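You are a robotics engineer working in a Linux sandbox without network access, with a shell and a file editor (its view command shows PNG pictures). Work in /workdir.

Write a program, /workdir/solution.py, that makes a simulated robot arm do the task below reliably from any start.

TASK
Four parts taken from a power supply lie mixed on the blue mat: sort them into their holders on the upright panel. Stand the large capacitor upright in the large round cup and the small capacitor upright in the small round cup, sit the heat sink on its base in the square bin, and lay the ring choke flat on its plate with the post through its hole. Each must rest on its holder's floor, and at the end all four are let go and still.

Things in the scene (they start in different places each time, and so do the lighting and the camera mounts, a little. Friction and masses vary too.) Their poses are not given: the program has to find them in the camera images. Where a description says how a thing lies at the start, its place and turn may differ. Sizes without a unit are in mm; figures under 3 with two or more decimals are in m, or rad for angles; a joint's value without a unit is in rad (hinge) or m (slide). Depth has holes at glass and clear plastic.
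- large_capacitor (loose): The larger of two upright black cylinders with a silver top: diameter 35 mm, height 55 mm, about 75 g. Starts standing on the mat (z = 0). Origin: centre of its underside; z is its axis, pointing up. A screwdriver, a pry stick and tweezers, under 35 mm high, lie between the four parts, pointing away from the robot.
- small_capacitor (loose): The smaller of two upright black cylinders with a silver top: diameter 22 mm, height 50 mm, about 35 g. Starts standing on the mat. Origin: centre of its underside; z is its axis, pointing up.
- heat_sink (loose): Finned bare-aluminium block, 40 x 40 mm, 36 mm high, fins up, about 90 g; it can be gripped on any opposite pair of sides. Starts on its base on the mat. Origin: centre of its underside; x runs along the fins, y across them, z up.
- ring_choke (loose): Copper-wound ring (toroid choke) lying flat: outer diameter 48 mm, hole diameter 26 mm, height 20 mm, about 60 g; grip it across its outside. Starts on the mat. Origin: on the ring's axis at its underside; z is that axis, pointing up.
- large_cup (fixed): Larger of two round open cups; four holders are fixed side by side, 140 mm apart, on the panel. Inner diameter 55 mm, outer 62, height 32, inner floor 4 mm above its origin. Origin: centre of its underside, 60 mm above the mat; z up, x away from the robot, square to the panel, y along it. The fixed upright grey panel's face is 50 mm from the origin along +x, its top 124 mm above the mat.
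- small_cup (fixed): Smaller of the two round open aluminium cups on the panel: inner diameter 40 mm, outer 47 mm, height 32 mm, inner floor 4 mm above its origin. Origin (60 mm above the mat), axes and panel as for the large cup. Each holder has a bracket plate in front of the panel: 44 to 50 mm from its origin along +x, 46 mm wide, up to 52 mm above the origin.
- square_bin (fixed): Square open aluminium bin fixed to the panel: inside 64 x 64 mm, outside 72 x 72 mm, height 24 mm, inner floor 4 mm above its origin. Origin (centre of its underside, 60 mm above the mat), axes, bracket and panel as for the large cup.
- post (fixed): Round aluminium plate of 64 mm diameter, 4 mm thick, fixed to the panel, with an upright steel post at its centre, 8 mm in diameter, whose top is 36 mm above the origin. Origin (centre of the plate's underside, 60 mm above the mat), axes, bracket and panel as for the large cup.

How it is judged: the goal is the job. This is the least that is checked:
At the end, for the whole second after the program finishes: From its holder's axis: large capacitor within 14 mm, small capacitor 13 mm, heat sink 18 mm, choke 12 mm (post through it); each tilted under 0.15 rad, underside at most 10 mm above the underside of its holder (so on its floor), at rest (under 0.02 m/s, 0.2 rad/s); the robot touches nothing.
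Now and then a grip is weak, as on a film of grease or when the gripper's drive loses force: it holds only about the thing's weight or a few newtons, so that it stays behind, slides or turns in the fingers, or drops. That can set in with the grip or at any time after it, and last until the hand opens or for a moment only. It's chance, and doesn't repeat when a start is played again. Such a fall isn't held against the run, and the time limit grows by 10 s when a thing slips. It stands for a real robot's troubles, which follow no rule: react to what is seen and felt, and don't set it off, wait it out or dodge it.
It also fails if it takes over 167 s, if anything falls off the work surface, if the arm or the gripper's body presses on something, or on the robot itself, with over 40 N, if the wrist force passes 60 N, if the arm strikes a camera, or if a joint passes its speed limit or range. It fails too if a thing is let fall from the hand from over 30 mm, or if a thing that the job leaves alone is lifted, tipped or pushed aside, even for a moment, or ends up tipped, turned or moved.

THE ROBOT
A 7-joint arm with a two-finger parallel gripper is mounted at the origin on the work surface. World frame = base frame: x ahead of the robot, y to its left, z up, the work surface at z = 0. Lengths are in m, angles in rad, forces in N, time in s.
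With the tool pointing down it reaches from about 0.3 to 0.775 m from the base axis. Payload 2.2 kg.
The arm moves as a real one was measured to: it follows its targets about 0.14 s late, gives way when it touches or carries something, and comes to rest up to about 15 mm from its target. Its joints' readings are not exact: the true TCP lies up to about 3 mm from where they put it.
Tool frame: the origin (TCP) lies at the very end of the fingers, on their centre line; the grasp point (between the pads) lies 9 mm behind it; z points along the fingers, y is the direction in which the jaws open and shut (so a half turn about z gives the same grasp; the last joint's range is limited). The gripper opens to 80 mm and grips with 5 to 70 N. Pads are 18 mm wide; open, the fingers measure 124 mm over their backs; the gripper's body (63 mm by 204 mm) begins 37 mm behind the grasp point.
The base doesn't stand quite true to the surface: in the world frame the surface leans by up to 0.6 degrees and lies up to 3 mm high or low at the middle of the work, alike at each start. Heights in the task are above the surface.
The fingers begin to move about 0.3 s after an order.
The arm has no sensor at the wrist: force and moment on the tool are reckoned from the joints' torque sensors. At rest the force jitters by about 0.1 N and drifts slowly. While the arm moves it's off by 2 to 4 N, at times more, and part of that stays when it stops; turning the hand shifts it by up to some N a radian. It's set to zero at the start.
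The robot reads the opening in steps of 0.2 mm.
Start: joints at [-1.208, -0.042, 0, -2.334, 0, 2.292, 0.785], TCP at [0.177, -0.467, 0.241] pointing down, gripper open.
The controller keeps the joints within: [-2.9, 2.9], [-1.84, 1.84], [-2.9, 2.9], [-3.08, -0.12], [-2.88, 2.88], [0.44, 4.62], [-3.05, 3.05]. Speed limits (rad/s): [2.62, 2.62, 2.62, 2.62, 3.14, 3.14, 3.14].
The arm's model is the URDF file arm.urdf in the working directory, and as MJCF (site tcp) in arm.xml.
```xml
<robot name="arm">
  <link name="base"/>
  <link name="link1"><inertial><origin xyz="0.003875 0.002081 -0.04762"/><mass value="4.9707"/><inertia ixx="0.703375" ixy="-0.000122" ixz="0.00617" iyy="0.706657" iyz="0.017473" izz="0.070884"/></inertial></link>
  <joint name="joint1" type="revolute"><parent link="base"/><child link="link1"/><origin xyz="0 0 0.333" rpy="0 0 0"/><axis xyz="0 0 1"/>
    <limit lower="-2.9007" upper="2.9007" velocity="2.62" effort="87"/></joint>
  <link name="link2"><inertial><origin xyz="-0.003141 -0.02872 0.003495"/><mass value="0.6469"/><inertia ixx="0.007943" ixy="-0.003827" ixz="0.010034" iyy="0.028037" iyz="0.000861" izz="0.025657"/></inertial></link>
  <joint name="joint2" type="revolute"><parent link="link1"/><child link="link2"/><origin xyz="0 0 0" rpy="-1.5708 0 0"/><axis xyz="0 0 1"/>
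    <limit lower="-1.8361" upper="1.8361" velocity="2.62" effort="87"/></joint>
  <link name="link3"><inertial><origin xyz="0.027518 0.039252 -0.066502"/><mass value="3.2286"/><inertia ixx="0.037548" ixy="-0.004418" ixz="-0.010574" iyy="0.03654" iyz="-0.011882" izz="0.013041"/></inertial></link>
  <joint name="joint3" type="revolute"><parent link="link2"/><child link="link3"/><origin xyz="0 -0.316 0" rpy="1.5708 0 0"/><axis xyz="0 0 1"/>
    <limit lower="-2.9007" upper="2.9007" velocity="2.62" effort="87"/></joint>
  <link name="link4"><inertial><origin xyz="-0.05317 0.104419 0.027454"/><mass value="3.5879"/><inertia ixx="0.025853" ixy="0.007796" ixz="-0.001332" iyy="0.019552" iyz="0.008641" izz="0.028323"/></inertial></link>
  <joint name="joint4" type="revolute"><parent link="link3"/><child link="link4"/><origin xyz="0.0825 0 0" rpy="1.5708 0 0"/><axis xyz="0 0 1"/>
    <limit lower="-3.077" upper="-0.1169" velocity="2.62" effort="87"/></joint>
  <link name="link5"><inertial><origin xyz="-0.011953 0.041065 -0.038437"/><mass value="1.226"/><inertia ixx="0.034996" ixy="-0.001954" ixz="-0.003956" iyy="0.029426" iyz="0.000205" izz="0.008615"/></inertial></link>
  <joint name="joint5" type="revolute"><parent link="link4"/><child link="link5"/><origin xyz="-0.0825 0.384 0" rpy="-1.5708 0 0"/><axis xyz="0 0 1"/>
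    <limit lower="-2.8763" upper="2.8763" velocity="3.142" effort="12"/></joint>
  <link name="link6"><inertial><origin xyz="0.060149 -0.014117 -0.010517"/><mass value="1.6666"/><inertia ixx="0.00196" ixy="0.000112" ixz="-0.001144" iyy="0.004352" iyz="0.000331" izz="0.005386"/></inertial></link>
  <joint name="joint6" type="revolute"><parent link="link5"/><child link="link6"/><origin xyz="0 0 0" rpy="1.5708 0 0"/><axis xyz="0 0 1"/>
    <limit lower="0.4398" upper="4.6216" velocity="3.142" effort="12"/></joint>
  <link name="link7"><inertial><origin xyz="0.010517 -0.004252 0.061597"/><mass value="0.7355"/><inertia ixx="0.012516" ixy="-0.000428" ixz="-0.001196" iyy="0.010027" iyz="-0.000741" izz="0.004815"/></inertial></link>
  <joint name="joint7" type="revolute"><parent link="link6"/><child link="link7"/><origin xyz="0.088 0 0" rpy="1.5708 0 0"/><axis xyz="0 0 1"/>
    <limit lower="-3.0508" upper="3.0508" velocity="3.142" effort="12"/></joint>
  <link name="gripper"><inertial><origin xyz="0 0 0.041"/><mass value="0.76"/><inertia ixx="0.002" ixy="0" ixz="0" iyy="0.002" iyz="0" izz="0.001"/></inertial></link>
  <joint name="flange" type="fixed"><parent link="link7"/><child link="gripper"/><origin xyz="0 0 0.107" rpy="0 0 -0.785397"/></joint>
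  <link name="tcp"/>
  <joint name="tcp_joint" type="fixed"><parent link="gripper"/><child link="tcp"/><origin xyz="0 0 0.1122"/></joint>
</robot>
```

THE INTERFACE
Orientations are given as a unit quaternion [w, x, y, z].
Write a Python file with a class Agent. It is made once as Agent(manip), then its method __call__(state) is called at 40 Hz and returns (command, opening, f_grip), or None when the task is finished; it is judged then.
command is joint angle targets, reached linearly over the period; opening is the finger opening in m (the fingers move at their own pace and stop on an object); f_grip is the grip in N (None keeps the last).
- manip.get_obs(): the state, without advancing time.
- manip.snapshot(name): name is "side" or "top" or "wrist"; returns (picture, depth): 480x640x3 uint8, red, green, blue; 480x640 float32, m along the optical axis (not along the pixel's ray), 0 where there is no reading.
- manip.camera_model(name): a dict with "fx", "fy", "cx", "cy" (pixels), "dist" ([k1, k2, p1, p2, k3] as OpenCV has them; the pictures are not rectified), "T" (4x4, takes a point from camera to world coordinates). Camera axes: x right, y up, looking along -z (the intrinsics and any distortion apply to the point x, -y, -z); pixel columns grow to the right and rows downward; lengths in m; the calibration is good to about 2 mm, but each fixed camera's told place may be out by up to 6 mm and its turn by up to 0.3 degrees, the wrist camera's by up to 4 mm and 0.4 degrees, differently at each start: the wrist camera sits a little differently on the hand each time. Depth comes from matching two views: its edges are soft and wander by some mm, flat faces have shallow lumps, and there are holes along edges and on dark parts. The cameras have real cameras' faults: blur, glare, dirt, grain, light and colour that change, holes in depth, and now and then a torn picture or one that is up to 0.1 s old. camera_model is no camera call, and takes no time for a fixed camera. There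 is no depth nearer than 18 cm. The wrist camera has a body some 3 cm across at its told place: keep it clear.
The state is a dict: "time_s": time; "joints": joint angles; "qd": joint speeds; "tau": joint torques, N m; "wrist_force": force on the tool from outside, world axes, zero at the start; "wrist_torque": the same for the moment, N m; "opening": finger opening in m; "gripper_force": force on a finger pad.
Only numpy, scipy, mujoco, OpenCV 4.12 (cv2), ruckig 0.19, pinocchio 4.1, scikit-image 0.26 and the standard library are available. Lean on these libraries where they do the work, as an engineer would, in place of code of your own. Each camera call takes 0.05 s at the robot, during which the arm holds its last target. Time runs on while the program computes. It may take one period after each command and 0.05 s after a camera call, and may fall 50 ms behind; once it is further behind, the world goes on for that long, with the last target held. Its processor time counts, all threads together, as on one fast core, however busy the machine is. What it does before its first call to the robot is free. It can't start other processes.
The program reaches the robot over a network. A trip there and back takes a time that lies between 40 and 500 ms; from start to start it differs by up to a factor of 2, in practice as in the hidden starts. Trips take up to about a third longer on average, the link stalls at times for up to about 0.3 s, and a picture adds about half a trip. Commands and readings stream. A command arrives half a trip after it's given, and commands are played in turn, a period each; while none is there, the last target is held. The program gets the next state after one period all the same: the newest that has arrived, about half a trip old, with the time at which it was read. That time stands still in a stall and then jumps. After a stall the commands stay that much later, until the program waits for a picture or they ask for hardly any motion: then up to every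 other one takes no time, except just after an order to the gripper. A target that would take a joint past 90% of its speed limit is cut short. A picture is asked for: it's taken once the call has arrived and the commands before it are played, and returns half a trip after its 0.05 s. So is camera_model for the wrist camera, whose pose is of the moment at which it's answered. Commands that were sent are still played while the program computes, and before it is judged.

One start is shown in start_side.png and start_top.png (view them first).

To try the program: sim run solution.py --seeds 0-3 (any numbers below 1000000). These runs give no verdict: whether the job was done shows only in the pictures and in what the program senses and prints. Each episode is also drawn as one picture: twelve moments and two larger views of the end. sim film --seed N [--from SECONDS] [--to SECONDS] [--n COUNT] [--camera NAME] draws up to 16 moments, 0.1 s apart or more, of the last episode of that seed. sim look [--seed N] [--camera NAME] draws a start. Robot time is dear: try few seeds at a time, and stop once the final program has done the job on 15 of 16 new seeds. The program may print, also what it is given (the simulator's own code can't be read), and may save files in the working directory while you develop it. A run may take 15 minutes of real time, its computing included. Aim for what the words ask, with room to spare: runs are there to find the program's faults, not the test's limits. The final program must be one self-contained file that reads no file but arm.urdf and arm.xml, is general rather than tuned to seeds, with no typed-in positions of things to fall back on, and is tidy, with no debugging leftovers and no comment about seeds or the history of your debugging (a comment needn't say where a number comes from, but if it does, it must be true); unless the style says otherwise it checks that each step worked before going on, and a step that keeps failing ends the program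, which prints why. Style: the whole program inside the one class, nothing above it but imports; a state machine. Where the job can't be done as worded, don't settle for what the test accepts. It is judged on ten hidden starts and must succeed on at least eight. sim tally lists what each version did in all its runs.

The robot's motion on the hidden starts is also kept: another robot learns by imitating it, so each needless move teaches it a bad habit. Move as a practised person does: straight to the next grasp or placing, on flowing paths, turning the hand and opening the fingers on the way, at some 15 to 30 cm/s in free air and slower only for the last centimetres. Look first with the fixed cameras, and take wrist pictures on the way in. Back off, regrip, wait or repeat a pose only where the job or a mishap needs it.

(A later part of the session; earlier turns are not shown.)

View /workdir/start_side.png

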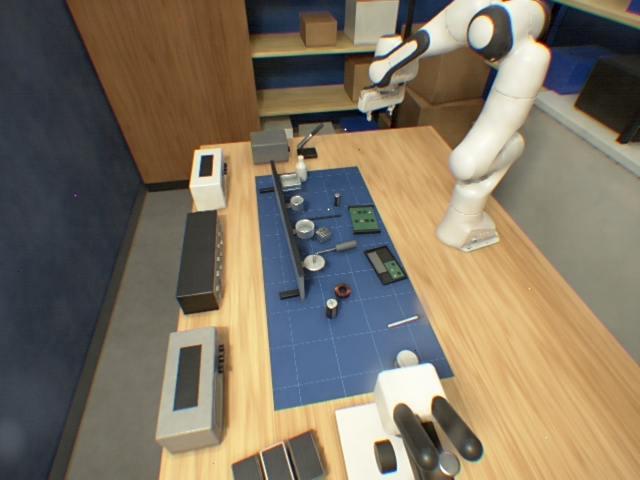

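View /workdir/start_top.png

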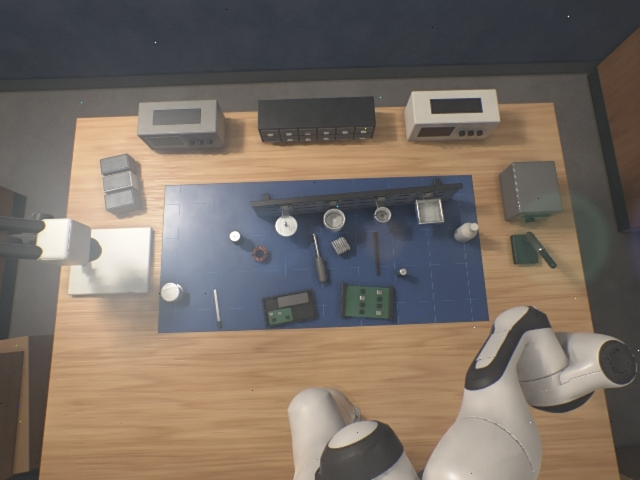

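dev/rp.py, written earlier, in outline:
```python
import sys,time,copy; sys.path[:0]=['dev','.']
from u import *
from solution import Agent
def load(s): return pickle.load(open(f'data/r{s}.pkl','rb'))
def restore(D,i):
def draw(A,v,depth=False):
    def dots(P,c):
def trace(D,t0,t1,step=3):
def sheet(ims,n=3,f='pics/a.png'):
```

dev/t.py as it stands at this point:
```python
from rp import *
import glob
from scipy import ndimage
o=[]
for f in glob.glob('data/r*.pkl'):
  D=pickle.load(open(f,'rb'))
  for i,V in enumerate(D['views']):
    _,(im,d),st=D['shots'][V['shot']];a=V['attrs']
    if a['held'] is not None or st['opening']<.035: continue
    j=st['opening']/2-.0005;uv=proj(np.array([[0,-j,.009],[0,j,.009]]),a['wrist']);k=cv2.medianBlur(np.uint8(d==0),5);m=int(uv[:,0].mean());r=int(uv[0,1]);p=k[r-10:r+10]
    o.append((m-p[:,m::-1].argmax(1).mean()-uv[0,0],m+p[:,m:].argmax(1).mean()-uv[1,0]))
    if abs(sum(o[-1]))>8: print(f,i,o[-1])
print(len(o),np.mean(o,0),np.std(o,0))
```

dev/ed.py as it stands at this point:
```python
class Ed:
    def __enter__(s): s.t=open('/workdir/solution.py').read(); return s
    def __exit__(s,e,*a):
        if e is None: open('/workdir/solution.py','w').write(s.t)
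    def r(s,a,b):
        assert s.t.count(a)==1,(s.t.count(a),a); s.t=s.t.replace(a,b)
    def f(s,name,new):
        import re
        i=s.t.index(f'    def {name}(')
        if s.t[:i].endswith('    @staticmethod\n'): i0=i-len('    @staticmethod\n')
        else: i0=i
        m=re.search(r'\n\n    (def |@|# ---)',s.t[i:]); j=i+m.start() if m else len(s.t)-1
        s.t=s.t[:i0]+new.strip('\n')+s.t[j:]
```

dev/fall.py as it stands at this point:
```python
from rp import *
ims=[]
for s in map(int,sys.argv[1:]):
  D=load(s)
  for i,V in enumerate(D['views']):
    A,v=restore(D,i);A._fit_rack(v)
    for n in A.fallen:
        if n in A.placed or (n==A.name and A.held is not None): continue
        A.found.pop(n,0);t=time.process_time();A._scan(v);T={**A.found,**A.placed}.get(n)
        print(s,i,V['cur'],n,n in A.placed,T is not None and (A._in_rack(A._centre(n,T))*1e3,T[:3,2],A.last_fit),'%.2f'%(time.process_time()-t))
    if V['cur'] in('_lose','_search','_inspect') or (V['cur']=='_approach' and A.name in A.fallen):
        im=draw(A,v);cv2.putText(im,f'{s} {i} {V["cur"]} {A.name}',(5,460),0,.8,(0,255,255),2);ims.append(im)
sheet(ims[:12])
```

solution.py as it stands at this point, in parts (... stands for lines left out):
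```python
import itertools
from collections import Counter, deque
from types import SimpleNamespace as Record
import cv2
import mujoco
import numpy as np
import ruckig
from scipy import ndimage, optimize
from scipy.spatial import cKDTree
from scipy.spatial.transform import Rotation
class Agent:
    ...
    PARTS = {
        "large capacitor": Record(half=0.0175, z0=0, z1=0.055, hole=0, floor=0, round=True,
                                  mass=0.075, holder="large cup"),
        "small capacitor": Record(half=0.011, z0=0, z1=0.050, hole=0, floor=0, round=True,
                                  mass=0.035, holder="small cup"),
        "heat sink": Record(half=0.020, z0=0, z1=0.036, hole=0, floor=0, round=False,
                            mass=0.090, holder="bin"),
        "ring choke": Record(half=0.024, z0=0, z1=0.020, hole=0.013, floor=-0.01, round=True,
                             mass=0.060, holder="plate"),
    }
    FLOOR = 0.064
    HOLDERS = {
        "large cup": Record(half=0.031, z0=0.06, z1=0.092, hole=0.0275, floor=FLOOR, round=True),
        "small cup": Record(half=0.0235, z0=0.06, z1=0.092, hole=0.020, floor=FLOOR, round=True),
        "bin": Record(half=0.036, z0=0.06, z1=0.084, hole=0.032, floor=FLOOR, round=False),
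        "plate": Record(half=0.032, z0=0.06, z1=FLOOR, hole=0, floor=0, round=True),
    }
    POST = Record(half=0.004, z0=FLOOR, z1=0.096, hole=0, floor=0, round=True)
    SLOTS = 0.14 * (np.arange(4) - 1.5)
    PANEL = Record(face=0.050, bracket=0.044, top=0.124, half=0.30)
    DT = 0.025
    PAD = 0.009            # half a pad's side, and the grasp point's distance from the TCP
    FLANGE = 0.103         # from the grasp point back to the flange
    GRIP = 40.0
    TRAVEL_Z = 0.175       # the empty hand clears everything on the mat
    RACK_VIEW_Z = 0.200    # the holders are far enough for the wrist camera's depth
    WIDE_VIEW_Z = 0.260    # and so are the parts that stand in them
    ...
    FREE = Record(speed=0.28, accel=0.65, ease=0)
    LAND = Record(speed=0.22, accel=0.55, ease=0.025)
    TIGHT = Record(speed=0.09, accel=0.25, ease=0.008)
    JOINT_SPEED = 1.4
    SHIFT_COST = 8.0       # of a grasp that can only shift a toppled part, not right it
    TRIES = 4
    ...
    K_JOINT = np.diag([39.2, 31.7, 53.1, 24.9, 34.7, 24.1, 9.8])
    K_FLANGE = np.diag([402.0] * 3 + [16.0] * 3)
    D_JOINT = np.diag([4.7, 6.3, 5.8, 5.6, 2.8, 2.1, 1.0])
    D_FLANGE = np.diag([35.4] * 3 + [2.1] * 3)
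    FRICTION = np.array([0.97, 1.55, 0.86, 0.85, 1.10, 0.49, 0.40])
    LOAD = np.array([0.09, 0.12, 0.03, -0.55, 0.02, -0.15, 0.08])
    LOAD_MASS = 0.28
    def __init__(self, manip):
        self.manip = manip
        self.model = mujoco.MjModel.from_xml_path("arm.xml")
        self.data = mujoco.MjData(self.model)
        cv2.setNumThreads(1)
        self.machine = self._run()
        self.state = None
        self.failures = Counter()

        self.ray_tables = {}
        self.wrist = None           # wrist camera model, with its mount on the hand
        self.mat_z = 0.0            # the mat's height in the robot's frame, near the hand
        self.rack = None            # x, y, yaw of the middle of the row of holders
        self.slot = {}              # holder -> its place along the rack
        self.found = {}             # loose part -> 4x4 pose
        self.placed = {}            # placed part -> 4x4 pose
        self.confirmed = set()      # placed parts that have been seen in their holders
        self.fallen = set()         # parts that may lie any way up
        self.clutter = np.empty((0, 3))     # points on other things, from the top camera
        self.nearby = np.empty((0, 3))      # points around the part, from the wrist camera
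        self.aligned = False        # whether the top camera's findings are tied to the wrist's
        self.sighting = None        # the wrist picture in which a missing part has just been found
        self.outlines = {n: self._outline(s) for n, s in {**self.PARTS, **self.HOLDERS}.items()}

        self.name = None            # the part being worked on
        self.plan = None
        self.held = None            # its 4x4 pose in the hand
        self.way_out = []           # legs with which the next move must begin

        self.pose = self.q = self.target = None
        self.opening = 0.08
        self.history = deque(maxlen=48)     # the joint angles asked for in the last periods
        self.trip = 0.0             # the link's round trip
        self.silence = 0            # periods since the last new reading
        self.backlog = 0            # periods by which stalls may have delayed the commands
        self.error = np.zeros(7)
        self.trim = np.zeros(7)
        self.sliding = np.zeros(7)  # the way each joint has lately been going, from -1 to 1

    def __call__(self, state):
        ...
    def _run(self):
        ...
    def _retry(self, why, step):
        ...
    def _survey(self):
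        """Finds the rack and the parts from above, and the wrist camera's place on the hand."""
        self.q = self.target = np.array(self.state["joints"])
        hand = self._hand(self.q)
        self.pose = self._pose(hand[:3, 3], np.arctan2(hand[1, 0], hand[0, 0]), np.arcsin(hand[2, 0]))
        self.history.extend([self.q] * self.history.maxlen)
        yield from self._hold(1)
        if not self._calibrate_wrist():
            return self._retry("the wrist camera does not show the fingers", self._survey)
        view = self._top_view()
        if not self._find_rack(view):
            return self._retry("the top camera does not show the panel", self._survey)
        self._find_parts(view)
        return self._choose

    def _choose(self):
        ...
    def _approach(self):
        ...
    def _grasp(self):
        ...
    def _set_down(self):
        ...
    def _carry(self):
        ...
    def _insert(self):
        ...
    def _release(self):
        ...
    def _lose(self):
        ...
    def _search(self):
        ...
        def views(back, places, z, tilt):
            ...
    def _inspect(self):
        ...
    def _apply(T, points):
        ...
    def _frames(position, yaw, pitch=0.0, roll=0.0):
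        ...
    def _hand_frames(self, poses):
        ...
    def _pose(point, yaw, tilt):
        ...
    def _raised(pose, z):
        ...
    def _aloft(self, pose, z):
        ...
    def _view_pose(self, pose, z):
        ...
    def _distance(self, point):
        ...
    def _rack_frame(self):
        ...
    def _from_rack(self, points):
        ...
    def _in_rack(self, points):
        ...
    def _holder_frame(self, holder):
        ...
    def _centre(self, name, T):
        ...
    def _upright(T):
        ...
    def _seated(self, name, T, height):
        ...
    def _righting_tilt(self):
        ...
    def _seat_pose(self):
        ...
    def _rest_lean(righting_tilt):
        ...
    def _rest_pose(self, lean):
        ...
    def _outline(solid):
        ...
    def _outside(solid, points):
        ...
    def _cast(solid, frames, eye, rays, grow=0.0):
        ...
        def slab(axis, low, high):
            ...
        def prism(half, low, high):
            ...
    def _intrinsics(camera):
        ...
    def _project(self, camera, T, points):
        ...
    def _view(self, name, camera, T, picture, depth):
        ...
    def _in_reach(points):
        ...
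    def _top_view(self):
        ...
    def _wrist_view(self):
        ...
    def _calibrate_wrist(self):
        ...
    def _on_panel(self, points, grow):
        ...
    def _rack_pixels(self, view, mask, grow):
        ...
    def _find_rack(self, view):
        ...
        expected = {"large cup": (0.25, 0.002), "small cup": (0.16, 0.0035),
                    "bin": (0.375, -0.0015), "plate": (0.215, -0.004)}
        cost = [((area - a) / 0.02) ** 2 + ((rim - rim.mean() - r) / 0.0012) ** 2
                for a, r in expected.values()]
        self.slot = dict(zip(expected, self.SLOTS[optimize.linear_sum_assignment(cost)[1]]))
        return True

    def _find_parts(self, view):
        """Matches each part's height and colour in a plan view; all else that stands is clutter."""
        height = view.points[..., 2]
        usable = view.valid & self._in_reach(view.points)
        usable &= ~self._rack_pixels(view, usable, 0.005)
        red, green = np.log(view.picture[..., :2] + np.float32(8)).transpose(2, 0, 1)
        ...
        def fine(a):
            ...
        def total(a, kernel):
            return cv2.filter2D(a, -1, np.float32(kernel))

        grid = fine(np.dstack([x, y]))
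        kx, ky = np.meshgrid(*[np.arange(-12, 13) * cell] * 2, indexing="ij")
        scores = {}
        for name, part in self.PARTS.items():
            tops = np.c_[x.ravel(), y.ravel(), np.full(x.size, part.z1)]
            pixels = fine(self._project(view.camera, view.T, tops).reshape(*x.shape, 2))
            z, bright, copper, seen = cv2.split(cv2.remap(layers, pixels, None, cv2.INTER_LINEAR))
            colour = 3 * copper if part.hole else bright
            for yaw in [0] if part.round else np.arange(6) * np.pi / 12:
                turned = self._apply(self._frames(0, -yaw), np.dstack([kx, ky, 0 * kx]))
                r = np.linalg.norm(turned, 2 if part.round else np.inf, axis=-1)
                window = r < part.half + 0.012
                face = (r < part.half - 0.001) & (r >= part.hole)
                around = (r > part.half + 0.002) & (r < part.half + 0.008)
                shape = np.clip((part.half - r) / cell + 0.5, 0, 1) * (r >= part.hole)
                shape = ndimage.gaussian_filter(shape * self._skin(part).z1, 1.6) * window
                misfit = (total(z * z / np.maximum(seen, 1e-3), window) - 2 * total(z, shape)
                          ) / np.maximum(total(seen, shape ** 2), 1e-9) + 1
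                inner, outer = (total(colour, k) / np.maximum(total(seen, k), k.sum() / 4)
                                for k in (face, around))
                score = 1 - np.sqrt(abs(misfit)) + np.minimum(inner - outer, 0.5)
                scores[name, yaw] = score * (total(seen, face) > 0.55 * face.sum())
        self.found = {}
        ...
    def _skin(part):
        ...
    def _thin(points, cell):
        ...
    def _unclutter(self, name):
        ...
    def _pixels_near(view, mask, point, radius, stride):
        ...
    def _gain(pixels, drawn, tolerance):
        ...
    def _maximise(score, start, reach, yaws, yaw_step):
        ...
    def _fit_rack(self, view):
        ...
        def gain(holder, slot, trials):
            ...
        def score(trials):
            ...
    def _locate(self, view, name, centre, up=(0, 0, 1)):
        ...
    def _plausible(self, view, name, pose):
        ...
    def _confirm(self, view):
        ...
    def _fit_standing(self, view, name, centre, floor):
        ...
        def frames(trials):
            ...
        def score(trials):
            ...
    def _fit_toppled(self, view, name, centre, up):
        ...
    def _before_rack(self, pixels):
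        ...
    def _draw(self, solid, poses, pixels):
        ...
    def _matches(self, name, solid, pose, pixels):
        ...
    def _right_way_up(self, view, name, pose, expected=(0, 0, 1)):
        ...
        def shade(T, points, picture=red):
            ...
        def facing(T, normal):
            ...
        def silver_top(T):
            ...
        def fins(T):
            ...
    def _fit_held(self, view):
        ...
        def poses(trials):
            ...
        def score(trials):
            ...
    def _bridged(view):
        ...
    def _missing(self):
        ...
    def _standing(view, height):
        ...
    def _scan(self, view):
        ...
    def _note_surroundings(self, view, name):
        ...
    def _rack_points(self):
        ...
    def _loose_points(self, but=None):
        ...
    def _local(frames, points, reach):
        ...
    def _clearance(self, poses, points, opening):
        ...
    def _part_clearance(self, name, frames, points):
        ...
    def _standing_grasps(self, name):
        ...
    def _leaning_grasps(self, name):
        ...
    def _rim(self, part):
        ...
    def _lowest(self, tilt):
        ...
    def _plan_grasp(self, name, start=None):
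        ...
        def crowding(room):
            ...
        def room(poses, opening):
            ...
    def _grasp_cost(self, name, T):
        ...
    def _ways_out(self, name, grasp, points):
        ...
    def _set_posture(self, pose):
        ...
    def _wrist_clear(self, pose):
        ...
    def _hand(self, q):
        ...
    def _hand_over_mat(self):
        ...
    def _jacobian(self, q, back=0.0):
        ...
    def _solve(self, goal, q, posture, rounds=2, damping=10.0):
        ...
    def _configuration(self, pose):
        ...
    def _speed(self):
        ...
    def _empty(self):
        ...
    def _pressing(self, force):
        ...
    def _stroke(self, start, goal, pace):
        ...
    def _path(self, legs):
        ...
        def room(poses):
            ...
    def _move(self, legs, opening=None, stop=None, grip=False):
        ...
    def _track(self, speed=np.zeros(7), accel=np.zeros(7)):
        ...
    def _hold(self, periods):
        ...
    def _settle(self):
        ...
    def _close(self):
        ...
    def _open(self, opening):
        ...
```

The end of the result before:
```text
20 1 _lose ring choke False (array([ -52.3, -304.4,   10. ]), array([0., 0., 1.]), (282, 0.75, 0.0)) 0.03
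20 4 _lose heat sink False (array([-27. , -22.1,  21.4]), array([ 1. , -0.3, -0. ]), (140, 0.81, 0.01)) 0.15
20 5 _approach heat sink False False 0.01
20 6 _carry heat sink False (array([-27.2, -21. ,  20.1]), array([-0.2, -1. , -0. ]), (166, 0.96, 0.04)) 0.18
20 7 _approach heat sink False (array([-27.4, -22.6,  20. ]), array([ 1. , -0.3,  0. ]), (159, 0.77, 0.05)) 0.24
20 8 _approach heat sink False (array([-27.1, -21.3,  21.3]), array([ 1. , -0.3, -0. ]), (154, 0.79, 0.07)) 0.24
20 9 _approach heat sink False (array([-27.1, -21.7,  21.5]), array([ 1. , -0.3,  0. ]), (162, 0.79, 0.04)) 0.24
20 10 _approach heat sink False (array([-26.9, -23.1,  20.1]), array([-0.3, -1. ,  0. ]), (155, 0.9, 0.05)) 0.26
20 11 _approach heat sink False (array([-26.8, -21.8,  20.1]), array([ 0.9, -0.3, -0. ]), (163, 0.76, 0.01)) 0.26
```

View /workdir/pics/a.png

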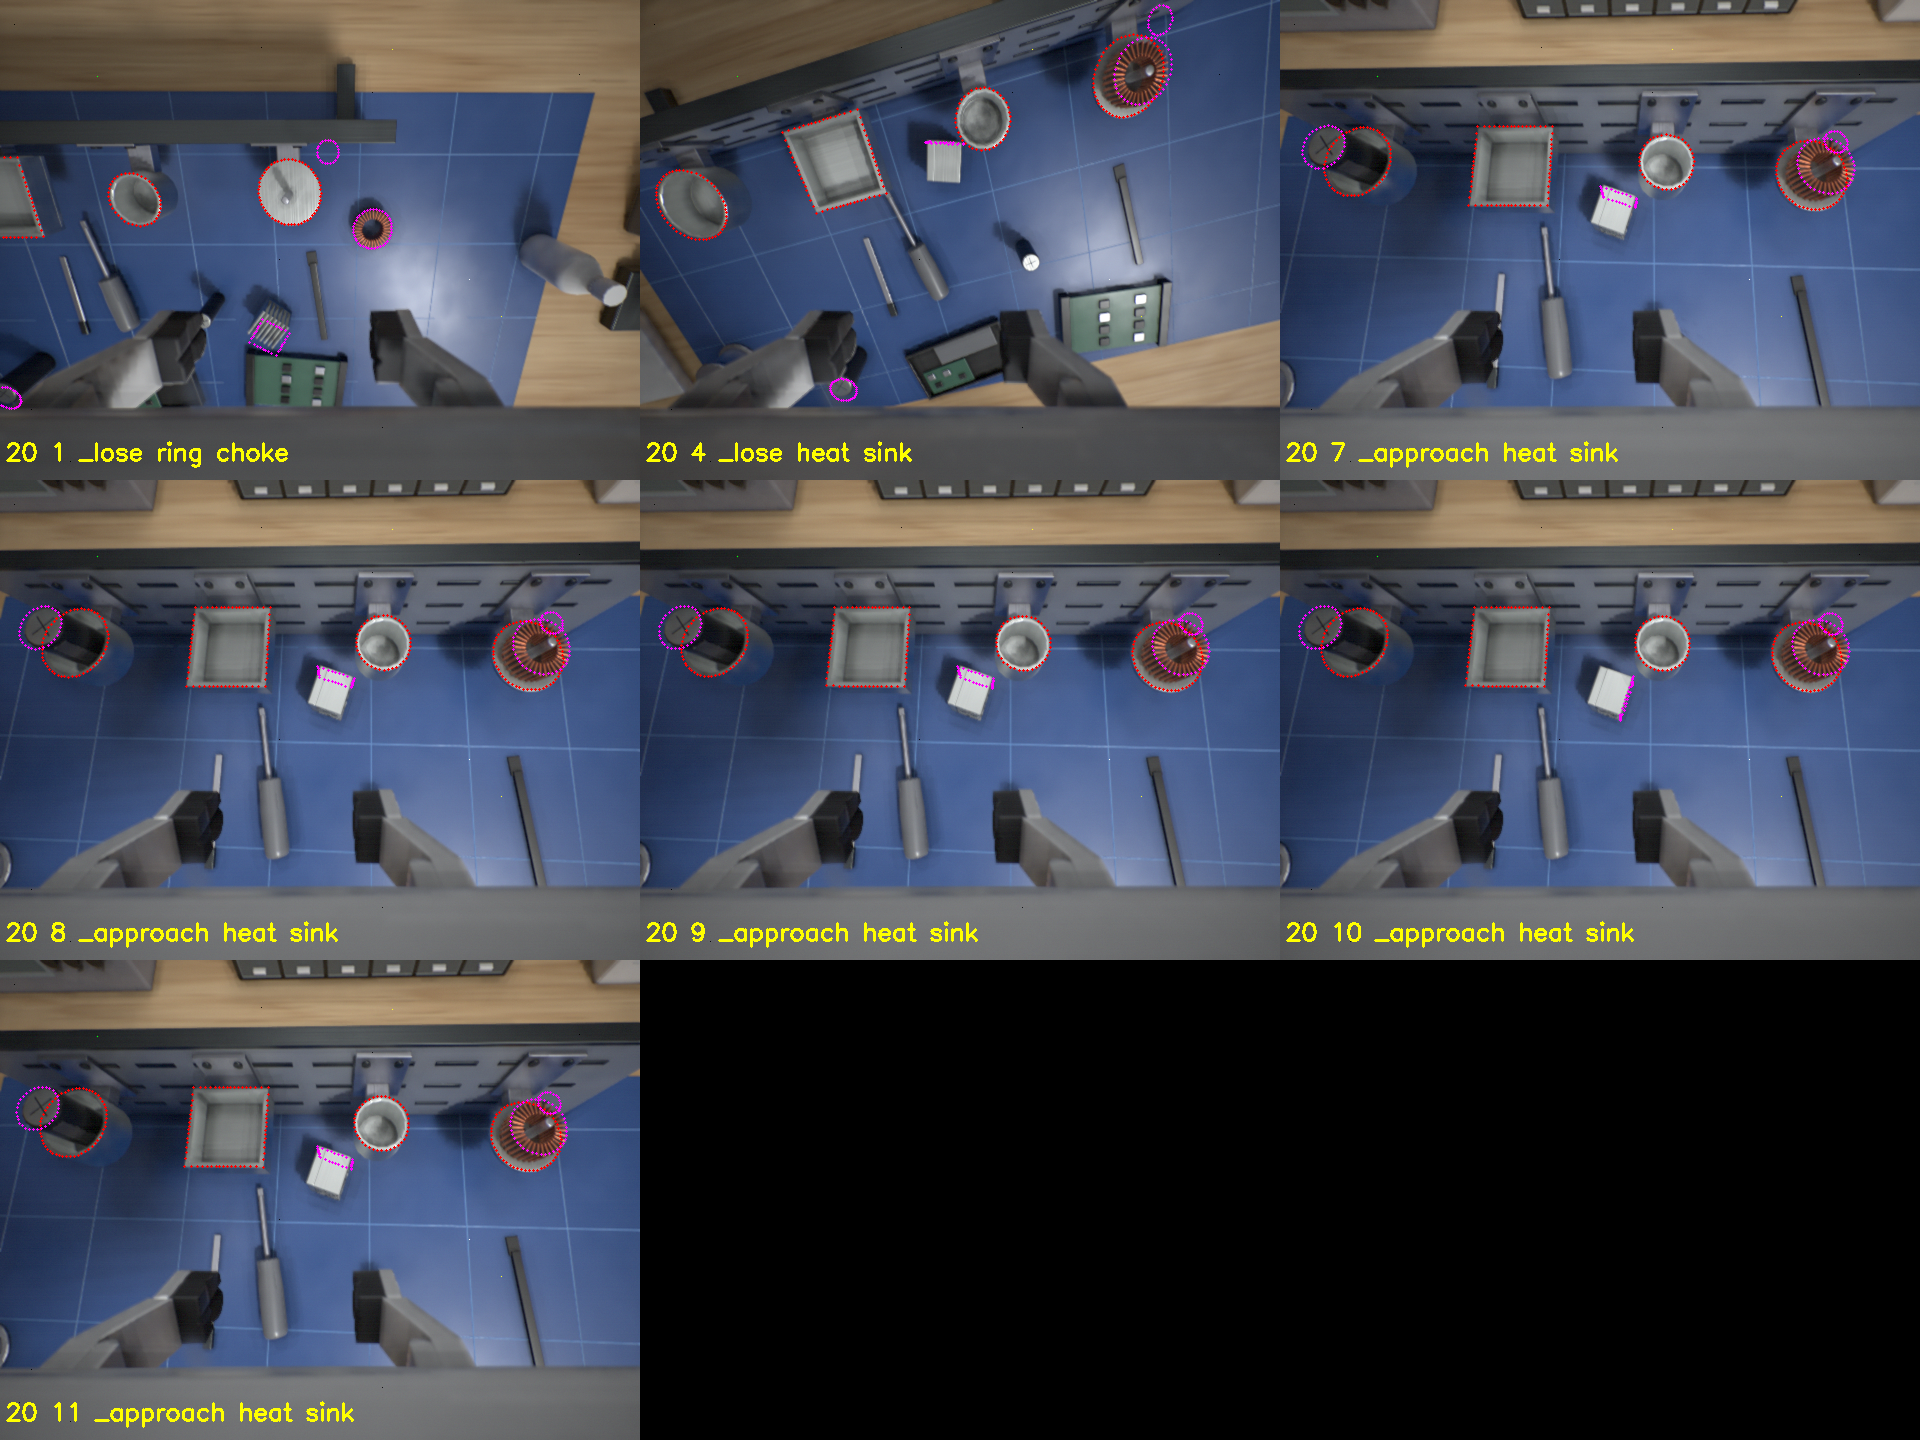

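```bash
cd /workdir && cat > dev/t.py <<'E'
from rp import *
D=load(20)
for i,V in enumerate(D['views']):
    A,v=restore(D,i); print(i,V['cur'],A.name,{n:A._in_rack(T[:3,3])*1e3 for n,T in A.found.items()})
ims=[]
for i in (4,6,7,10):
    A,v=restore(D,i);A._fit_rack(v);c=A._project(v.camera,v.T,A._from_rack([[-.027,-.022,.02]]))[0].astype(int)
    ims.append(cv2.resize(v.picture[c[1]-45:c[1]+45,c[0]-45:c[0]+45,::-1],None,fx=5,fy=5,interpolation=cv2.INTER_CUBIC))
tops=[r[0] for n,r,_ in D['shots'] if n=='top']
cv2.imwrite('pics/a.png',np.vstack([np.hstack(ims),cv2.resize(tops[0][...,::-1],(1800,1350))]))
E
python dev/t.py; cat dev/off.py
```

View /workdir/pics/a.png

```text
0 _approach ring choke {'large capacitor': array([-261.6,  185.2,    0. ]), 'small capacitor': array([  37.9, -249.3,    0. ]), 'heat sink': array([-189.5, -169.4,    0. ]), 'ring choke': array([-164.3, -388.6,    0. ])}
1 _lose ring choke {'large capacitor': array([-261.6,  185.2,    0. ]), 'small capacitor': array([  37.9, -249.3,    0. ]), 'heat sink': array([-189.5, -169.4,    0. ])}
2 _carry ring choke {'large capacitor': array([-261.3,  185.6,    0. ]), 'small capacitor': array([  37.5, -249.3,    0. ]), 'heat sink': array([-189.7, -169.1,    0. ])}
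3 _approach heat sink {'large capacitor': array([-260.8,  187.7,    0. ]), 'small capacitor': array([  36.9, -247.9,    0. ]), 'heat sink': array([-190.1, -167.2,    0. ])}
4 _lose heat sink {'large capacitor': array([-260.8,  187.7,    0. ]), 'small capacitor': array([  36.9, -247.9,    0. ])}
5 _approach large capacitor {'large capacitor': array([-260.6,  185.5,    0. ]), 'small capacitor': array([  37.7, -249.7,    0. ]), 'heat sink': array([-44.2, -16.7,  21.4])}
6 _carry large capacitor {'small capacitor': array([  37.7, -249.7,    0. ]), 'heat sink': array([-44.2, -16.7,  21.4])}
7 _approach heat sink {'small capacitor': array([  38. , -248.7,    0. ]), 'heat sink': array([-44.7, -16. ,  21.4])}
8 _approach heat sink {'small capacitor': array([  38.1, -247.1,    0. ]), 'heat sink': array([-44.2, -16.4,  20.1])}
9 _approach heat sink {'small capacitor': array([  37.5, -246.7,    0. ]), 'heat sink': array([-44.2, -16. ,  20.1])}
10 _approach heat sink {'small capacitor': array([  37.8, -246.7,    0. ]), 'heat sink': array([-43.8, -15.5,  20.1])}
11 _approach heat sink {'small capacitor': array([  38.1, -247.1,    0. ]), 'heat sink': array([-43.6, -17.7,  20. ])}
import sys,time; sys.path[:0]=['dev','.']
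from u import *
from solution import Agent
np.set_printoptions(precision=1,suppress=True,linewidth=220)
W=pickle.load(open('data/s0.pkl','rb'))
class M:
    def __init__(s,D): s.D=D;s.i=0
    def snapshot(s,n):
        s.i+=1; l=(W if n=='wrist' else s.D)[n]; return l[s.i%len(l)]
    def camera_model(s,n): return (W if n=='wrist' else s.D)[n+'_m']
for s in range(24):
    D=pickle.load(open(f'data/s{s}.pkl','rb'));A=Agent(M(D));A.state=D['st'];t=time.process_time()
    list(A._survey());print(s,'%.2f'%(time.process_time()-t),A.rack*1e3,sorted(A.slot,key=lambda k:-A.slot[k]),len(A.clutter),A._missing())
    for n,T in A.found.items():
        t=time.process_time();p=A._plan_grasp(n)
        if p is None or p.cost>.3: print('    ',n,A._in_rack(T[:3,3])*1e3,p and (round(p.cost,2).item(),np.degrees(p.pose[3:]),(p.via-p.pose)[:3]*1e3,p.final,round(p.room*1e3)),'%.2f'%(time.process_time()-t))
```

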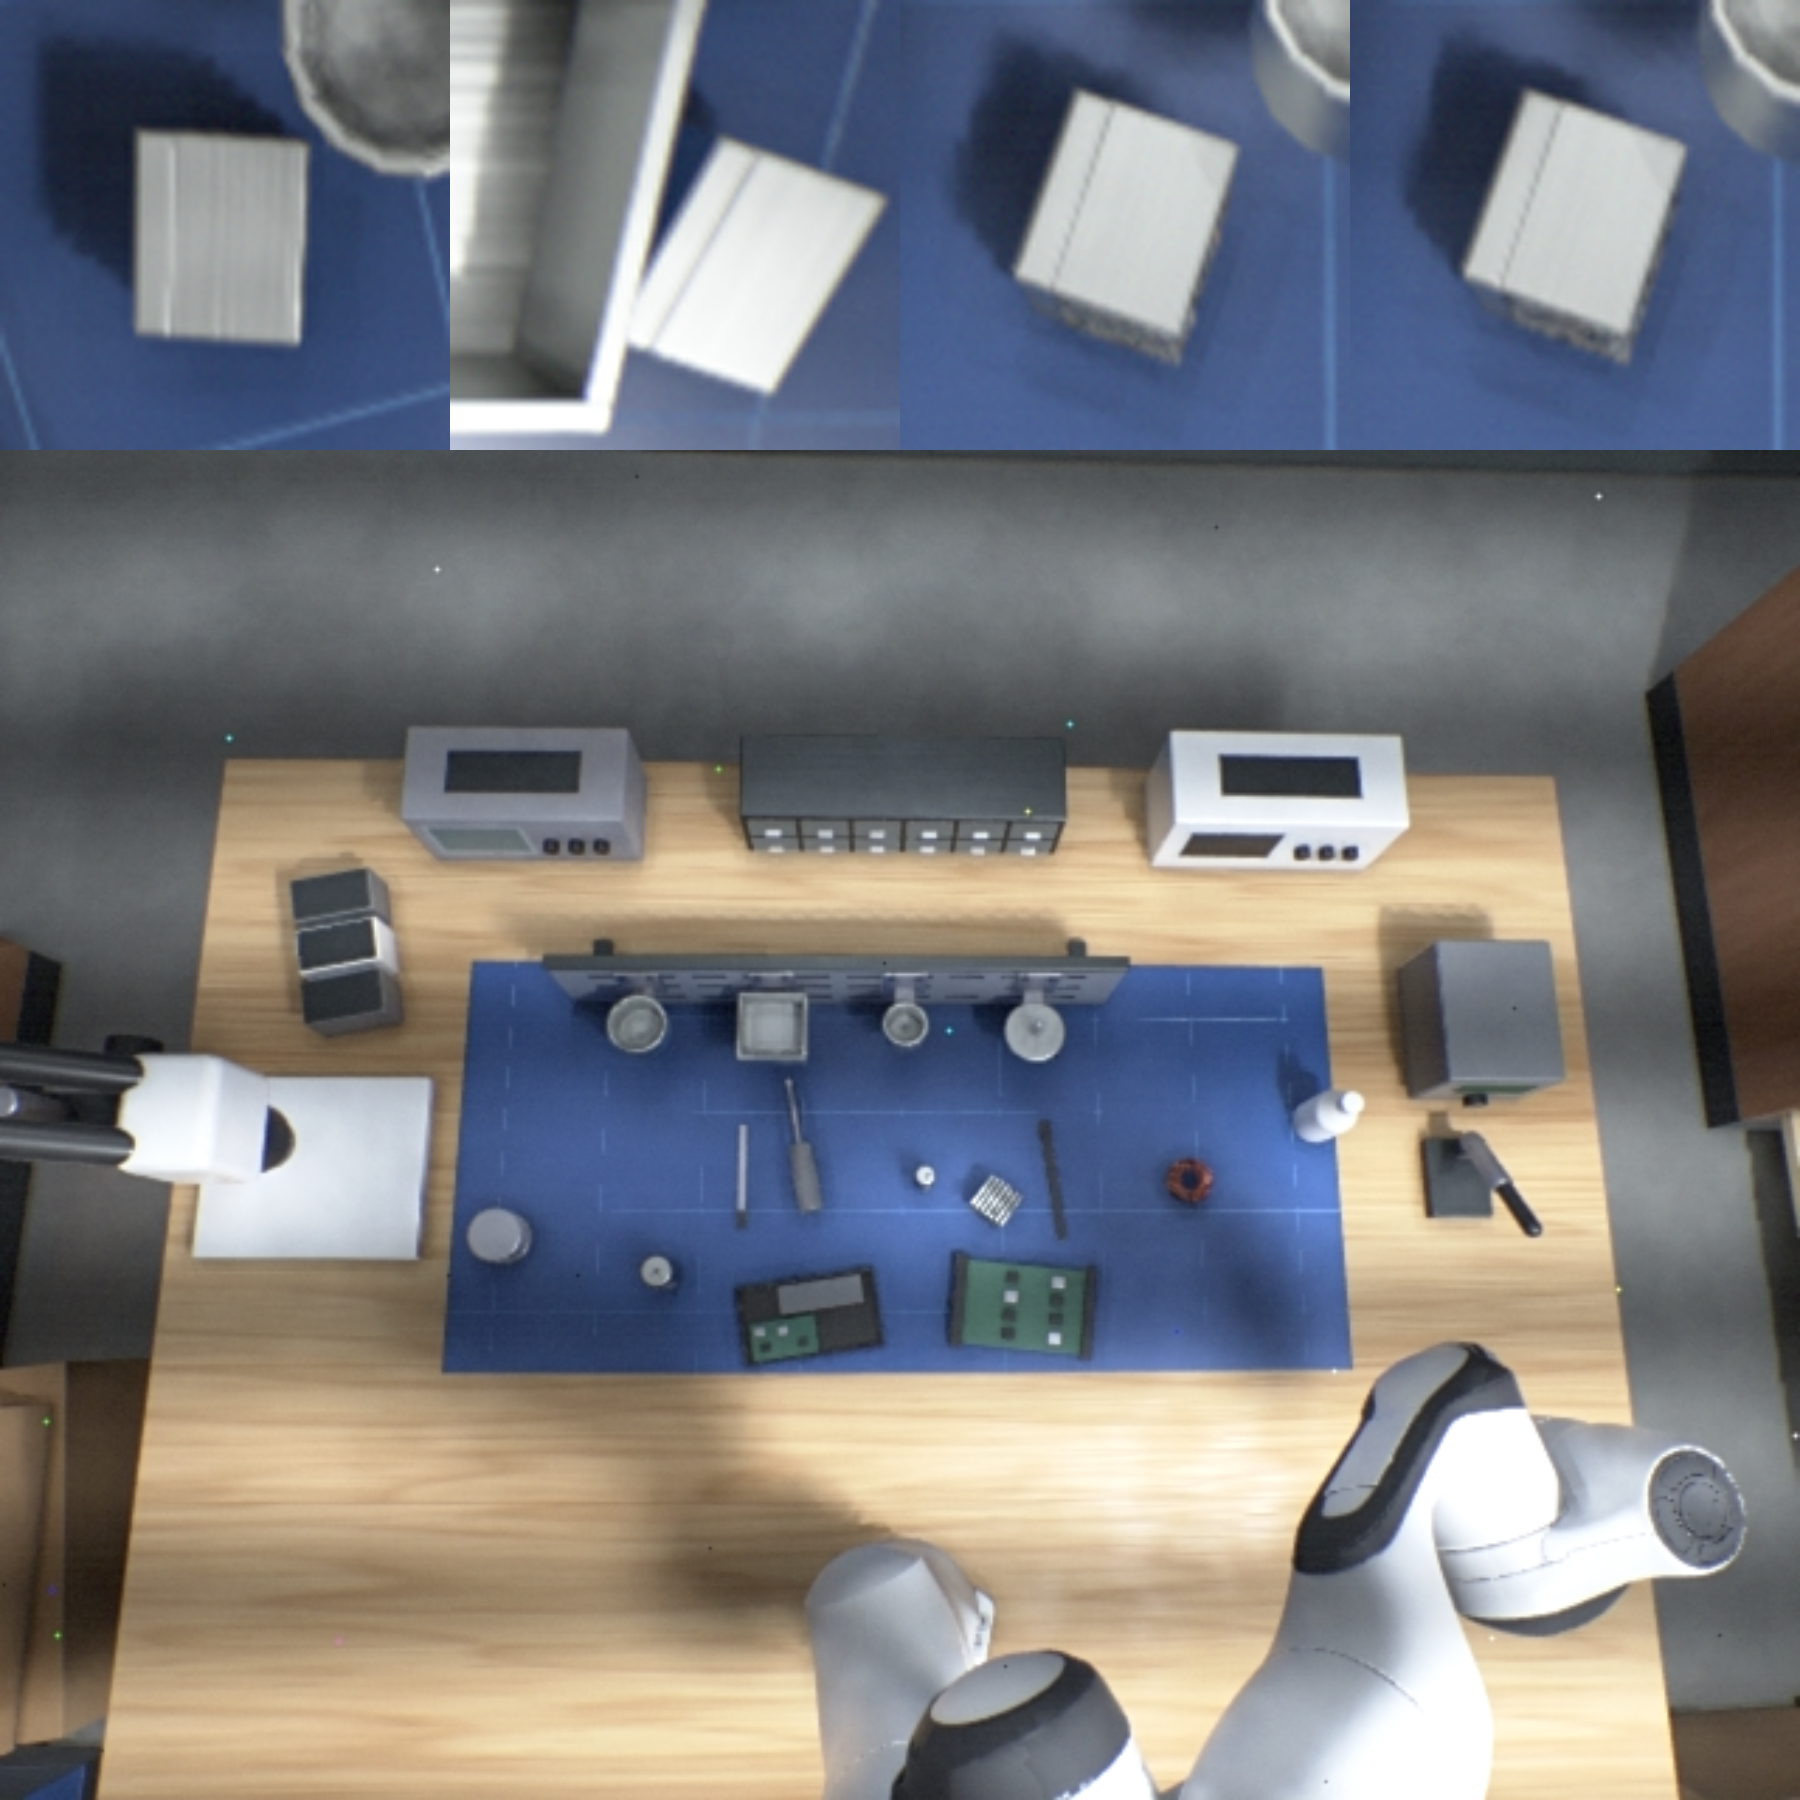

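```bash
cd /workdir && cat > dev/top.py <<'E'
from rp import *
import glob,inspect,textwrap,solution
src=textwrap.dedent(inspect.getsource(Agent._find_parts)).replace("    self.found = {}\n","    self.found = {}; self.sc=dict(scores); self.grid=grid\n")
ns=dict(vars(solution));exec(src,ns);Agent._find_parts=ns['_find_parts']
class M:
    def __init__(s,sh,m,st): s.sh=sh;s.m=m;s.i=0;s.st=st
    def snapshot(s,n): s.i+=1; return s.sh[s.i%len(s.sh)]
    def camera_model(s,n): return s.m
    def get_obs(s): return s.st
for f in sorted(glob.glob(sys.argv[1] if len(sys.argv)>1 else 'data/[rs]*.pkl')):
    D=pickle.load(open(f,'rb'))
    m=M([r for n,r,_ in D['shots'] if n=='top'][:3],D['models']['top'],D['log'][0][0]) if 'shots' in D else M(D['top'],D['top_m'],D['st'])
    A=Agent(m);A.pose=np.array([.177,-.467,.25,0,0,0,0]);v=A._top_view();A._find_rack(v);A._find_parts(v)
    out=[]
    for n in A.PARTS:
        S=np.max([s for k,s in A.sc.items() if k[0]==n],0)
        free=np.ones(S.shape,bool)
        for T in A.found.values(): free&=np.linalg.norm(A.grid-T[:2,3],axis=-1)>.03
        alt=A._in_rack([*A.grid.reshape(-1,2)[(S*free).argmax()],0])[:2]*1e3
        if n in A.found:
            T=A.found[n];own=(S*(np.linalg.norm(A.grid-T[:2,3],axis=-1)<.01)).max();u=A._in_rack(T[:3,3])[:2]*1e3
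        else: own=0;u=[0,0]
        out.append('%.2f(%4d,%4d)/%.2f(%4d,%4d)'%(own,*u,(S*free).max(),*alt))
    print('%-8s'%f[5:-4],' | '.join(out))
E
python dev/top.py
```

```text
r0       1.25(-248, 202)/0.72(-190, -74) | 1.24( -57,-280)/0.79(-196, -75) | 1.13(-216, 278)/0.69(-181, -73) | 1.17(-188,  12)/0.71( 128,-408)
r1       1.27(-165, 191)/0.71(-170, 348) | 1.26(-290,-418)/0.82(-180, -12) | 1.19( -76, -96)/0.70(-177, 361) | 1.06( -26,-254)/0.61(-242,  71)
r11      0.89(-141,-371)/0.55(-147,  -4) | 0.00(   0,   0)/0.76(  35,-166) | 1.17( -58,  45)/0.61(-252,  54) | 1.07(-216, 365)/0.48(-252,  60)
r13      1.29( -20,   9)/0.70(-163, 515) | 1.30(-107,  76)/0.82(-196,  54) | 0.93( -40,-121)/0.65(-240, 595) | 1.21(-135, 318)/0.62(-278, 172)
r16      1.29( -43,  81)/0.76(-217,  84) | 1.23(-104,  31)/0.95(-223,  87) | 1.19(-181, 268)/0.69(-214,  84) | 1.21(-225,-294)/0.65(-296, 201)
r17      1.26(-211, 348)/0.82(-228, 444) | 1.11(-111, 125)/0.84(-223,  54) | 1.26(-114, -30)/0.89(-235, 462) | 1.10(-261,-330)/0.71(  97,-422)
r19      1.29(-121, 185)/0.76(-162,  -4) | 1.30(-126, -65)/0.85(-168,  -2) | 1.26(   0,-364)/0.76(-153,  -4) | 0.00(   0,   0)/0.75(  46, 459)
r20      1.31(-261, 185)/0.85(-158, -94) | 1.16(  37,-249)/1.10(-158, -91) | 1.13(-189,-169)/0.68( -70, 462) | 1.10(-164,-388)/0.69( 101,-504)
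r5       1.23(-174, 106)/0.74(-241, -61) | 1.09(-216, 236)/0.90(-250, -62) | 1.25( -73,-363)/0.73(-232, -61) | 1.10(-212,-171)/0.57(-319,   6)
r9       1.23(-230, 409)/0.78(-246, 181) | 1.25(-118,  57)/0.93(-252, 176) | 1.23(-219,  66)/0.74(-242, 187) | 1.19(-156, -84)/0.61(-323, 192)
s0       1.30(-244, 208)/0.72(-190, -72) | 1.16( -56,-278)/0.82(  96, 320) | 1.17(-216, 284)/0.71(-181, -71) | 1.22(-187,  15)/0.81( 126,-409)
s1       1.30(-166, 193)/0.72(-171, 350) | 1.26(-289,-416)/0.82(-180, -10) | 1.21( -76, -94)/0.69(-179, 362) | 1.13( -25,-249)/0.63(-242,  73)
s10      1.12( -66,-297)/0.74(-254, 377) | 1.04(-180, 190)/0.84(-106,  81) | 1.19(-106, -77)/0.72(-271,  33) | 1.07(-148,   0)/0.63( 146,-450)
s11      0.85(-140,-372)/0.57(-251,  47) | 0.00(   0,   0)/0.65(-152,  -3) | 1.21( -57,  44)/0.67(-251,  53) | 0.99(-216, 364)/0.48(-248,  54)
s12      1.24(-263, 357)/0.82(-273, -31) | 1.12(-111, 147)/0.94(-276, -31) | 1.24( -91,  34)/0.81(-267, -37) | 1.11(-137,-269)/0.63(-350, 131)
s13      1.32( -21,   7)/0.72(-171, 498) | 1.02(-105,  78)/0.75(-197,  55) | 0.87( -45,-117)/0.69(-169, 516) | 1.22(-135, 320)/0.56(-278, 162)
s14      1.21(-108, 247)/0.76(-242, 459) | 0.95(-184,-203)/0.86(-236,  61) | 1.21( -90,-162)/0.74(-234, 455) | 1.12(-135, 126)/0.60( 110, 475)
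s15      1.25(-186,-249)/0.78(-256, 352) | 1.16(-247,-345)/0.83(-207,-116) | 1.19(-161, 104)/0.78(-247, 350) | 0.98( -99, 282)/0.58(-314,  60)
s16      1.35( -42,  81)/0.72(-217, 525) | 1.26(-106,  27)/0.94(-225,  83) | 1.09(-178, 268)/0.62(-180,  85) | 1.10(-220,-294)/0.67(-300, 239)
s17      1.24(-212, 344)/0.84(-233, 440) | 1.18(-116, 122)/0.86(-222,  50) | 1.31(-114, -33)/0.91(-239, 455) | 1.18(-259,-334)/0.67(  97,-426)
s18      1.26(-137, 267)/0.70(-238, 324) | 1.27( -68,  65)/0.86(-133, -81) | 1.22( -48,-188)/0.72(-237, -27) | 0.95( -53,-300)/0.62(-239,  -3)
s19      1.34(-122, 184)/0.78(-162,  -6) | 1.30(-126, -69)/0.86(-168,  -6) | 1.18(   0,-365)/0.79(-153,  -5) | 0.00(   0,   0)/0.64(-266,  83)
s2       1.17( -54, 126)/0.85(-255, 498) | 1.28(-242, 442)/0.96(-167, 223) | 1.13( -68,  41)/0.77(-159, 235) | 1.18(-120,-140)/0.63(-268, 208)
s20      1.31(-257, 182)/0.77(-229, 364) | 1.13(-157, -91)/0.76(-332,-225) | 1.21(-185,-166)/0.71(-171,  31) | 1.04(-159,-391)/0.57(-285,  35)
s21      1.31(-104,  50)/0.73(-283, 302) | 1.21(-178,-302)/0.80(-192,-107) | 1.16(  -4,-461)/0.79(-252, 423) | 1.12(-205, 204)/0.66(-370, 108)
s22      1.29(-144,-109)/0.90(  29,-182) | 1.19(-202, 117)/0.67(-172, -48) | 1.19( -57, 127)/0.72(-212, 472) | 1.15(-113,-399)/0.53(  80,-511)
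s23      1.10( -74,-359)/0.87(-314, 355) | 1.19( -94, -83)/0.84(-223, -46) | 1.30(-146,-250)/0.72(-280, 457) | 1.10(-220, 206)/0.61(-308,  30)
s3       1.10(-100,-355)/0.81(-257,  10) | 1.25( -92, -43)/0.94(-263,   7) | 1.31(-224, 156)/0.75(-248,   7) | 1.13(-119, 179)/0.66(-320, 161)
s4       1.17( -68,-234)/0.65(-277, 317) | 1.30(-184, 170)/0.71(-244,-103) | 1.31(-138,  72)/0.68(-159, 462) | 1.18(-174,-440)/0.69(  26, 387)
s5       1.26(-175, 104)/0.72(-241, -63) | 1.06(-218, 234)/0.86(-250, -64) | 1.25( -73,-364)/0.72(-327,  18) | 1.17(-212,-173)/0.61(-320,   7)
s6       1.24(-178,-239)/0.78(-288, 333) | 0.92(-110, 296)/0.83(-230, -84) | 1.15(-190, -17)/0.73(-218, -81) | 1.08(-179,-350)/0.58(-321,  69)
s7       1.22( -68,-192)/0.82(-293, 397) | 1.18(-207, 101)/0.88(-264, -45) | 1.17(-227,-178)/0.81(-281, 410) | 1.13(-295, 310)/0.54(-326,  71)
s8       1.29( -66,-130)/0.74(-156, -26) | 1.26(-186,-364)/0.93(-114, -17) | 1.15(-105,  81)/0.69(-217,  81) | 1.15(-129, 209)/0.70( 196, 396)
s9       1.20(-233, 403)/0.75(-224, 186) | 1.10(-117,  48)/0.86(-252, 170) | 1.28(-219,  60)/0.70(-221, 189) | 1.24(-151, -90)/0.68(  42,-323)
```

```bash
cd /workdir && cat > dev/e.py <<'E'
from ed import Ed
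with Ed() as e:
    e.r('''        kx, ky = np.meshgrid(*[np.arange(-12, 13) * cell] * 2, indexing="ij")
''','''        u, v, _ = cv2.split(fine(self._in_rack(np.dstack([x, y, 0 * x]))))
        in_front = u < np.where(abs(v) < self.PANEL.half + 0.02, 0.005, self.PANEL.face)
        kx, ky = np.meshgrid(*[np.arange(-12, 13) * cell] * 2, indexing="ij")
''')
    e.r("scores[name, yaw] = score * (total","scores[name, yaw] = score * in_front * (total")
    e.r('''            for yaw, tilt in itertools.product(self.rack[2] + np.radians([-20, -10, 0, 10, 20]), (0.5, 0.87)):
                yield Record(pose=self._pose([*centre[:2], self._lowest(tilt)], yaw, tilt),
                             width=np.ptp(outline[:, :2] @ [-np.sin(yaw), np.cos(yaw)]),
                             final=False, drawn_out=True, cost=self.SHIFT_COST + 1 + tilt)
''','''            yaws = self.rack[2] + np.radians([-20, -10, 0, 10, 20])
            for yaw, tilt, short in itertools.product(yaws, (0.5, 0.87, 1.05), (0, 0.4, 0.8)):
                point = centre[:2] - short * part.half * np.array([np.cos(yaw), np.sin(yaw)])
                yield Record(pose=self._pose([*point, self._lowest(tilt)], yaw, tilt),
                             width=np.ptp(outline[:, :2] @ [-np.sin(yaw), np.cos(yaw)]),
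                             final=False, drawn_out=True,
                             cost=self.SHIFT_COST + 1 + tilt + 3 * short)
''')
    e.r('''            return score / 5

''','''            return score / 5 + seam(T)

        def seam(T):
            # A fine line on each flat side shows where the fins meet the base.
            side = np.sign(facing(T, [0, 1, 0]))
            points = itertools.product(np.linspace(-0.014, 0.014, 9), [side * part.half],
                                       np.linspace(0.002, part.z1 - 0.002, 65))
            profile = shade(T, list(points)).reshape(9, -1).mean(0)
            lines = abs(profile - ndimage.median_filter(profile, 7, mode="nearest"))
            contrast = (lines[6:17].max() - lines[17:-6].max()) / 0.03
            return abs(facing(T, [0, 1, 0])) * np.clip(contrast, -0.5, 1)

''')
E
python dev/e.py; python dev/top.py 'data/r20.pkl'; python dev/fall.py 20 9 17 | grep heat; cat > dev/t.py <<'E'
from rp import *
D=load(20)
A,v=restore(D,7);A._fit_rack(v);n='heat sink';A.found={};A.fallen={n};A._scan(v);A._note_surroundings(v,n);t=time.process_time();print(A._plan_grasp(n),time.process_time()-t)
# upright heat sinks must still be read as upright
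for s in (0,1,5,9,11,13,16,17,19,20):
    D=load(s);o=[]
    for i,V in enumerate(D['views']):
        try: A,v=restore(D,i)
        except Exception as e: continue
        T={**A.found,**A.placed}.get(n)
        if T is None or not A._upright(T): continue
        A._fit_rack(v);P=A._fit_standing(v,n,A._centre(n,T),A.FLOOR*(n in A.placed))
        if P is not None: o.append(int(A._upright(A._right_way_up(v,n,P))))
    print(s,o)
E
python dev/t.py
```

```text
r20      1.31(-261, 185)/0.74(-230, 364) | 1.10(-158, -91)/0.79(-184,  28) | 1.13(-189,-169)/0.68( -70, 462) | 1.10(-164,-388)/0.65(-289,  86)
20 4 _lose heat sink False (array([-27. , -22.1,  21.4]), array([-0.3, -1. , -0. ]), (137, 0.97, 0.01)) 0.22
20 5 _approach heat sink False False 0.02
20 6 _carry heat sink False (array([-27.2, -21. ,  20.1]), array([-0.2, -1. , -0. ]), (166, 0.96, 0.04)) 0.28
20 7 _approach heat sink False (array([-27.4, -22.6,  20. ]), array([-0.3, -1. ,  0. ]), (157, 0.92, 0.04)) 0.35
20 8 _approach heat sink False (array([-27.1, -21.3,  21.3]), array([-0.3, -1. ,  0. ]), (151, 0.91, 0.06)) 0.33
20 9 _approach heat sink False (array([-27.1, -21.7,  21.5]), array([-0.3, -1. ,  0. ]), (155, 0.85, 0.03)) 0.32
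20 10 _approach heat sink False (array([-26.9, -23.1,  20.1]), array([-0.3, -1. ,  0. ]), (155, 0.9, 0.05)) 0.35
20 11 _approach heat sink False (array([-26.8, -21.8,  20.1]), array([-0.3, -0.9,  0. ]), (162, 0.88, 0.02)) 0.35
9 5 _lose heat sink False (array([ 20.2, 118.4,  20. ]), array([ 0.7, -0.7, -0. ]), (149, 0.9, 0.05)) 0.18
9 6 _approach heat sink False (array([ 20.2, 117.9,  20. ]), array([ 0.7, -0.7, -0. ]), (257, 0.9, 0.05)) 0.27
9 7 _lose heat sink False (array([ 15.1, 117.3,  20.5]), array([-0.2,  1. ,  0. ]), (80, 0.97, 0.0)) 0.35
9 8 _approach heat sink False False 0.35
9 9 _approach heat sink False False 0.35
9 10 _approach heat sink False False 0.03
9 11 _approach heat sink False (array([-323.1,   27.8,   20.5]), array([-0.1,  1. ,  0. ]), (116, 0.7, 0.2)) 0.26
9 12 _carry heat sink False (array([ 22.8, 115.1,  21.2]), array([ 0.7, -0.7,  0. ]), (108, 0.84, 0.1)) 0.23
9 13 _approach heat sink False False 0.62
17 4 _lose heat sink True (array([  -6.7, -200.4,   82. ]), array([ 0., -0.,  1.]), (550, 0.99, 0.0)) 0.10
namespace(pose=array([ 0.6,  0. ,  0. ,  0.2,  0.5,  0.1, -0.1]), width=np.float64(0.05044523089664657), final=False, drawn_out=True, cost=np.float64(15.415871506025956), opening=np.float64(0.06844523089664657), via=array([ 0.5,  0. ,  0. ,  0.2,  0.5,  0.1, -0.1]), room=np.float32(0.0027904287)) 0.2966785479999998
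0 [1, 0, 1]
1 [0, 1, 1, 0, 1, 1]
5 [1, 1, 1, 0, 1]
9 [1, 0, 1, 1]
11 [1, 1, 1, 1, 1, 1, 1]
13 [1, 1, 0, 0, 1, 1, 1]
16 [1, 0, 1, 1]
17 [1, 1, 1, 1, 0, 1, 1]
19 [1, 1, 0, 1, 0]
20 [1, 1, 1]
```

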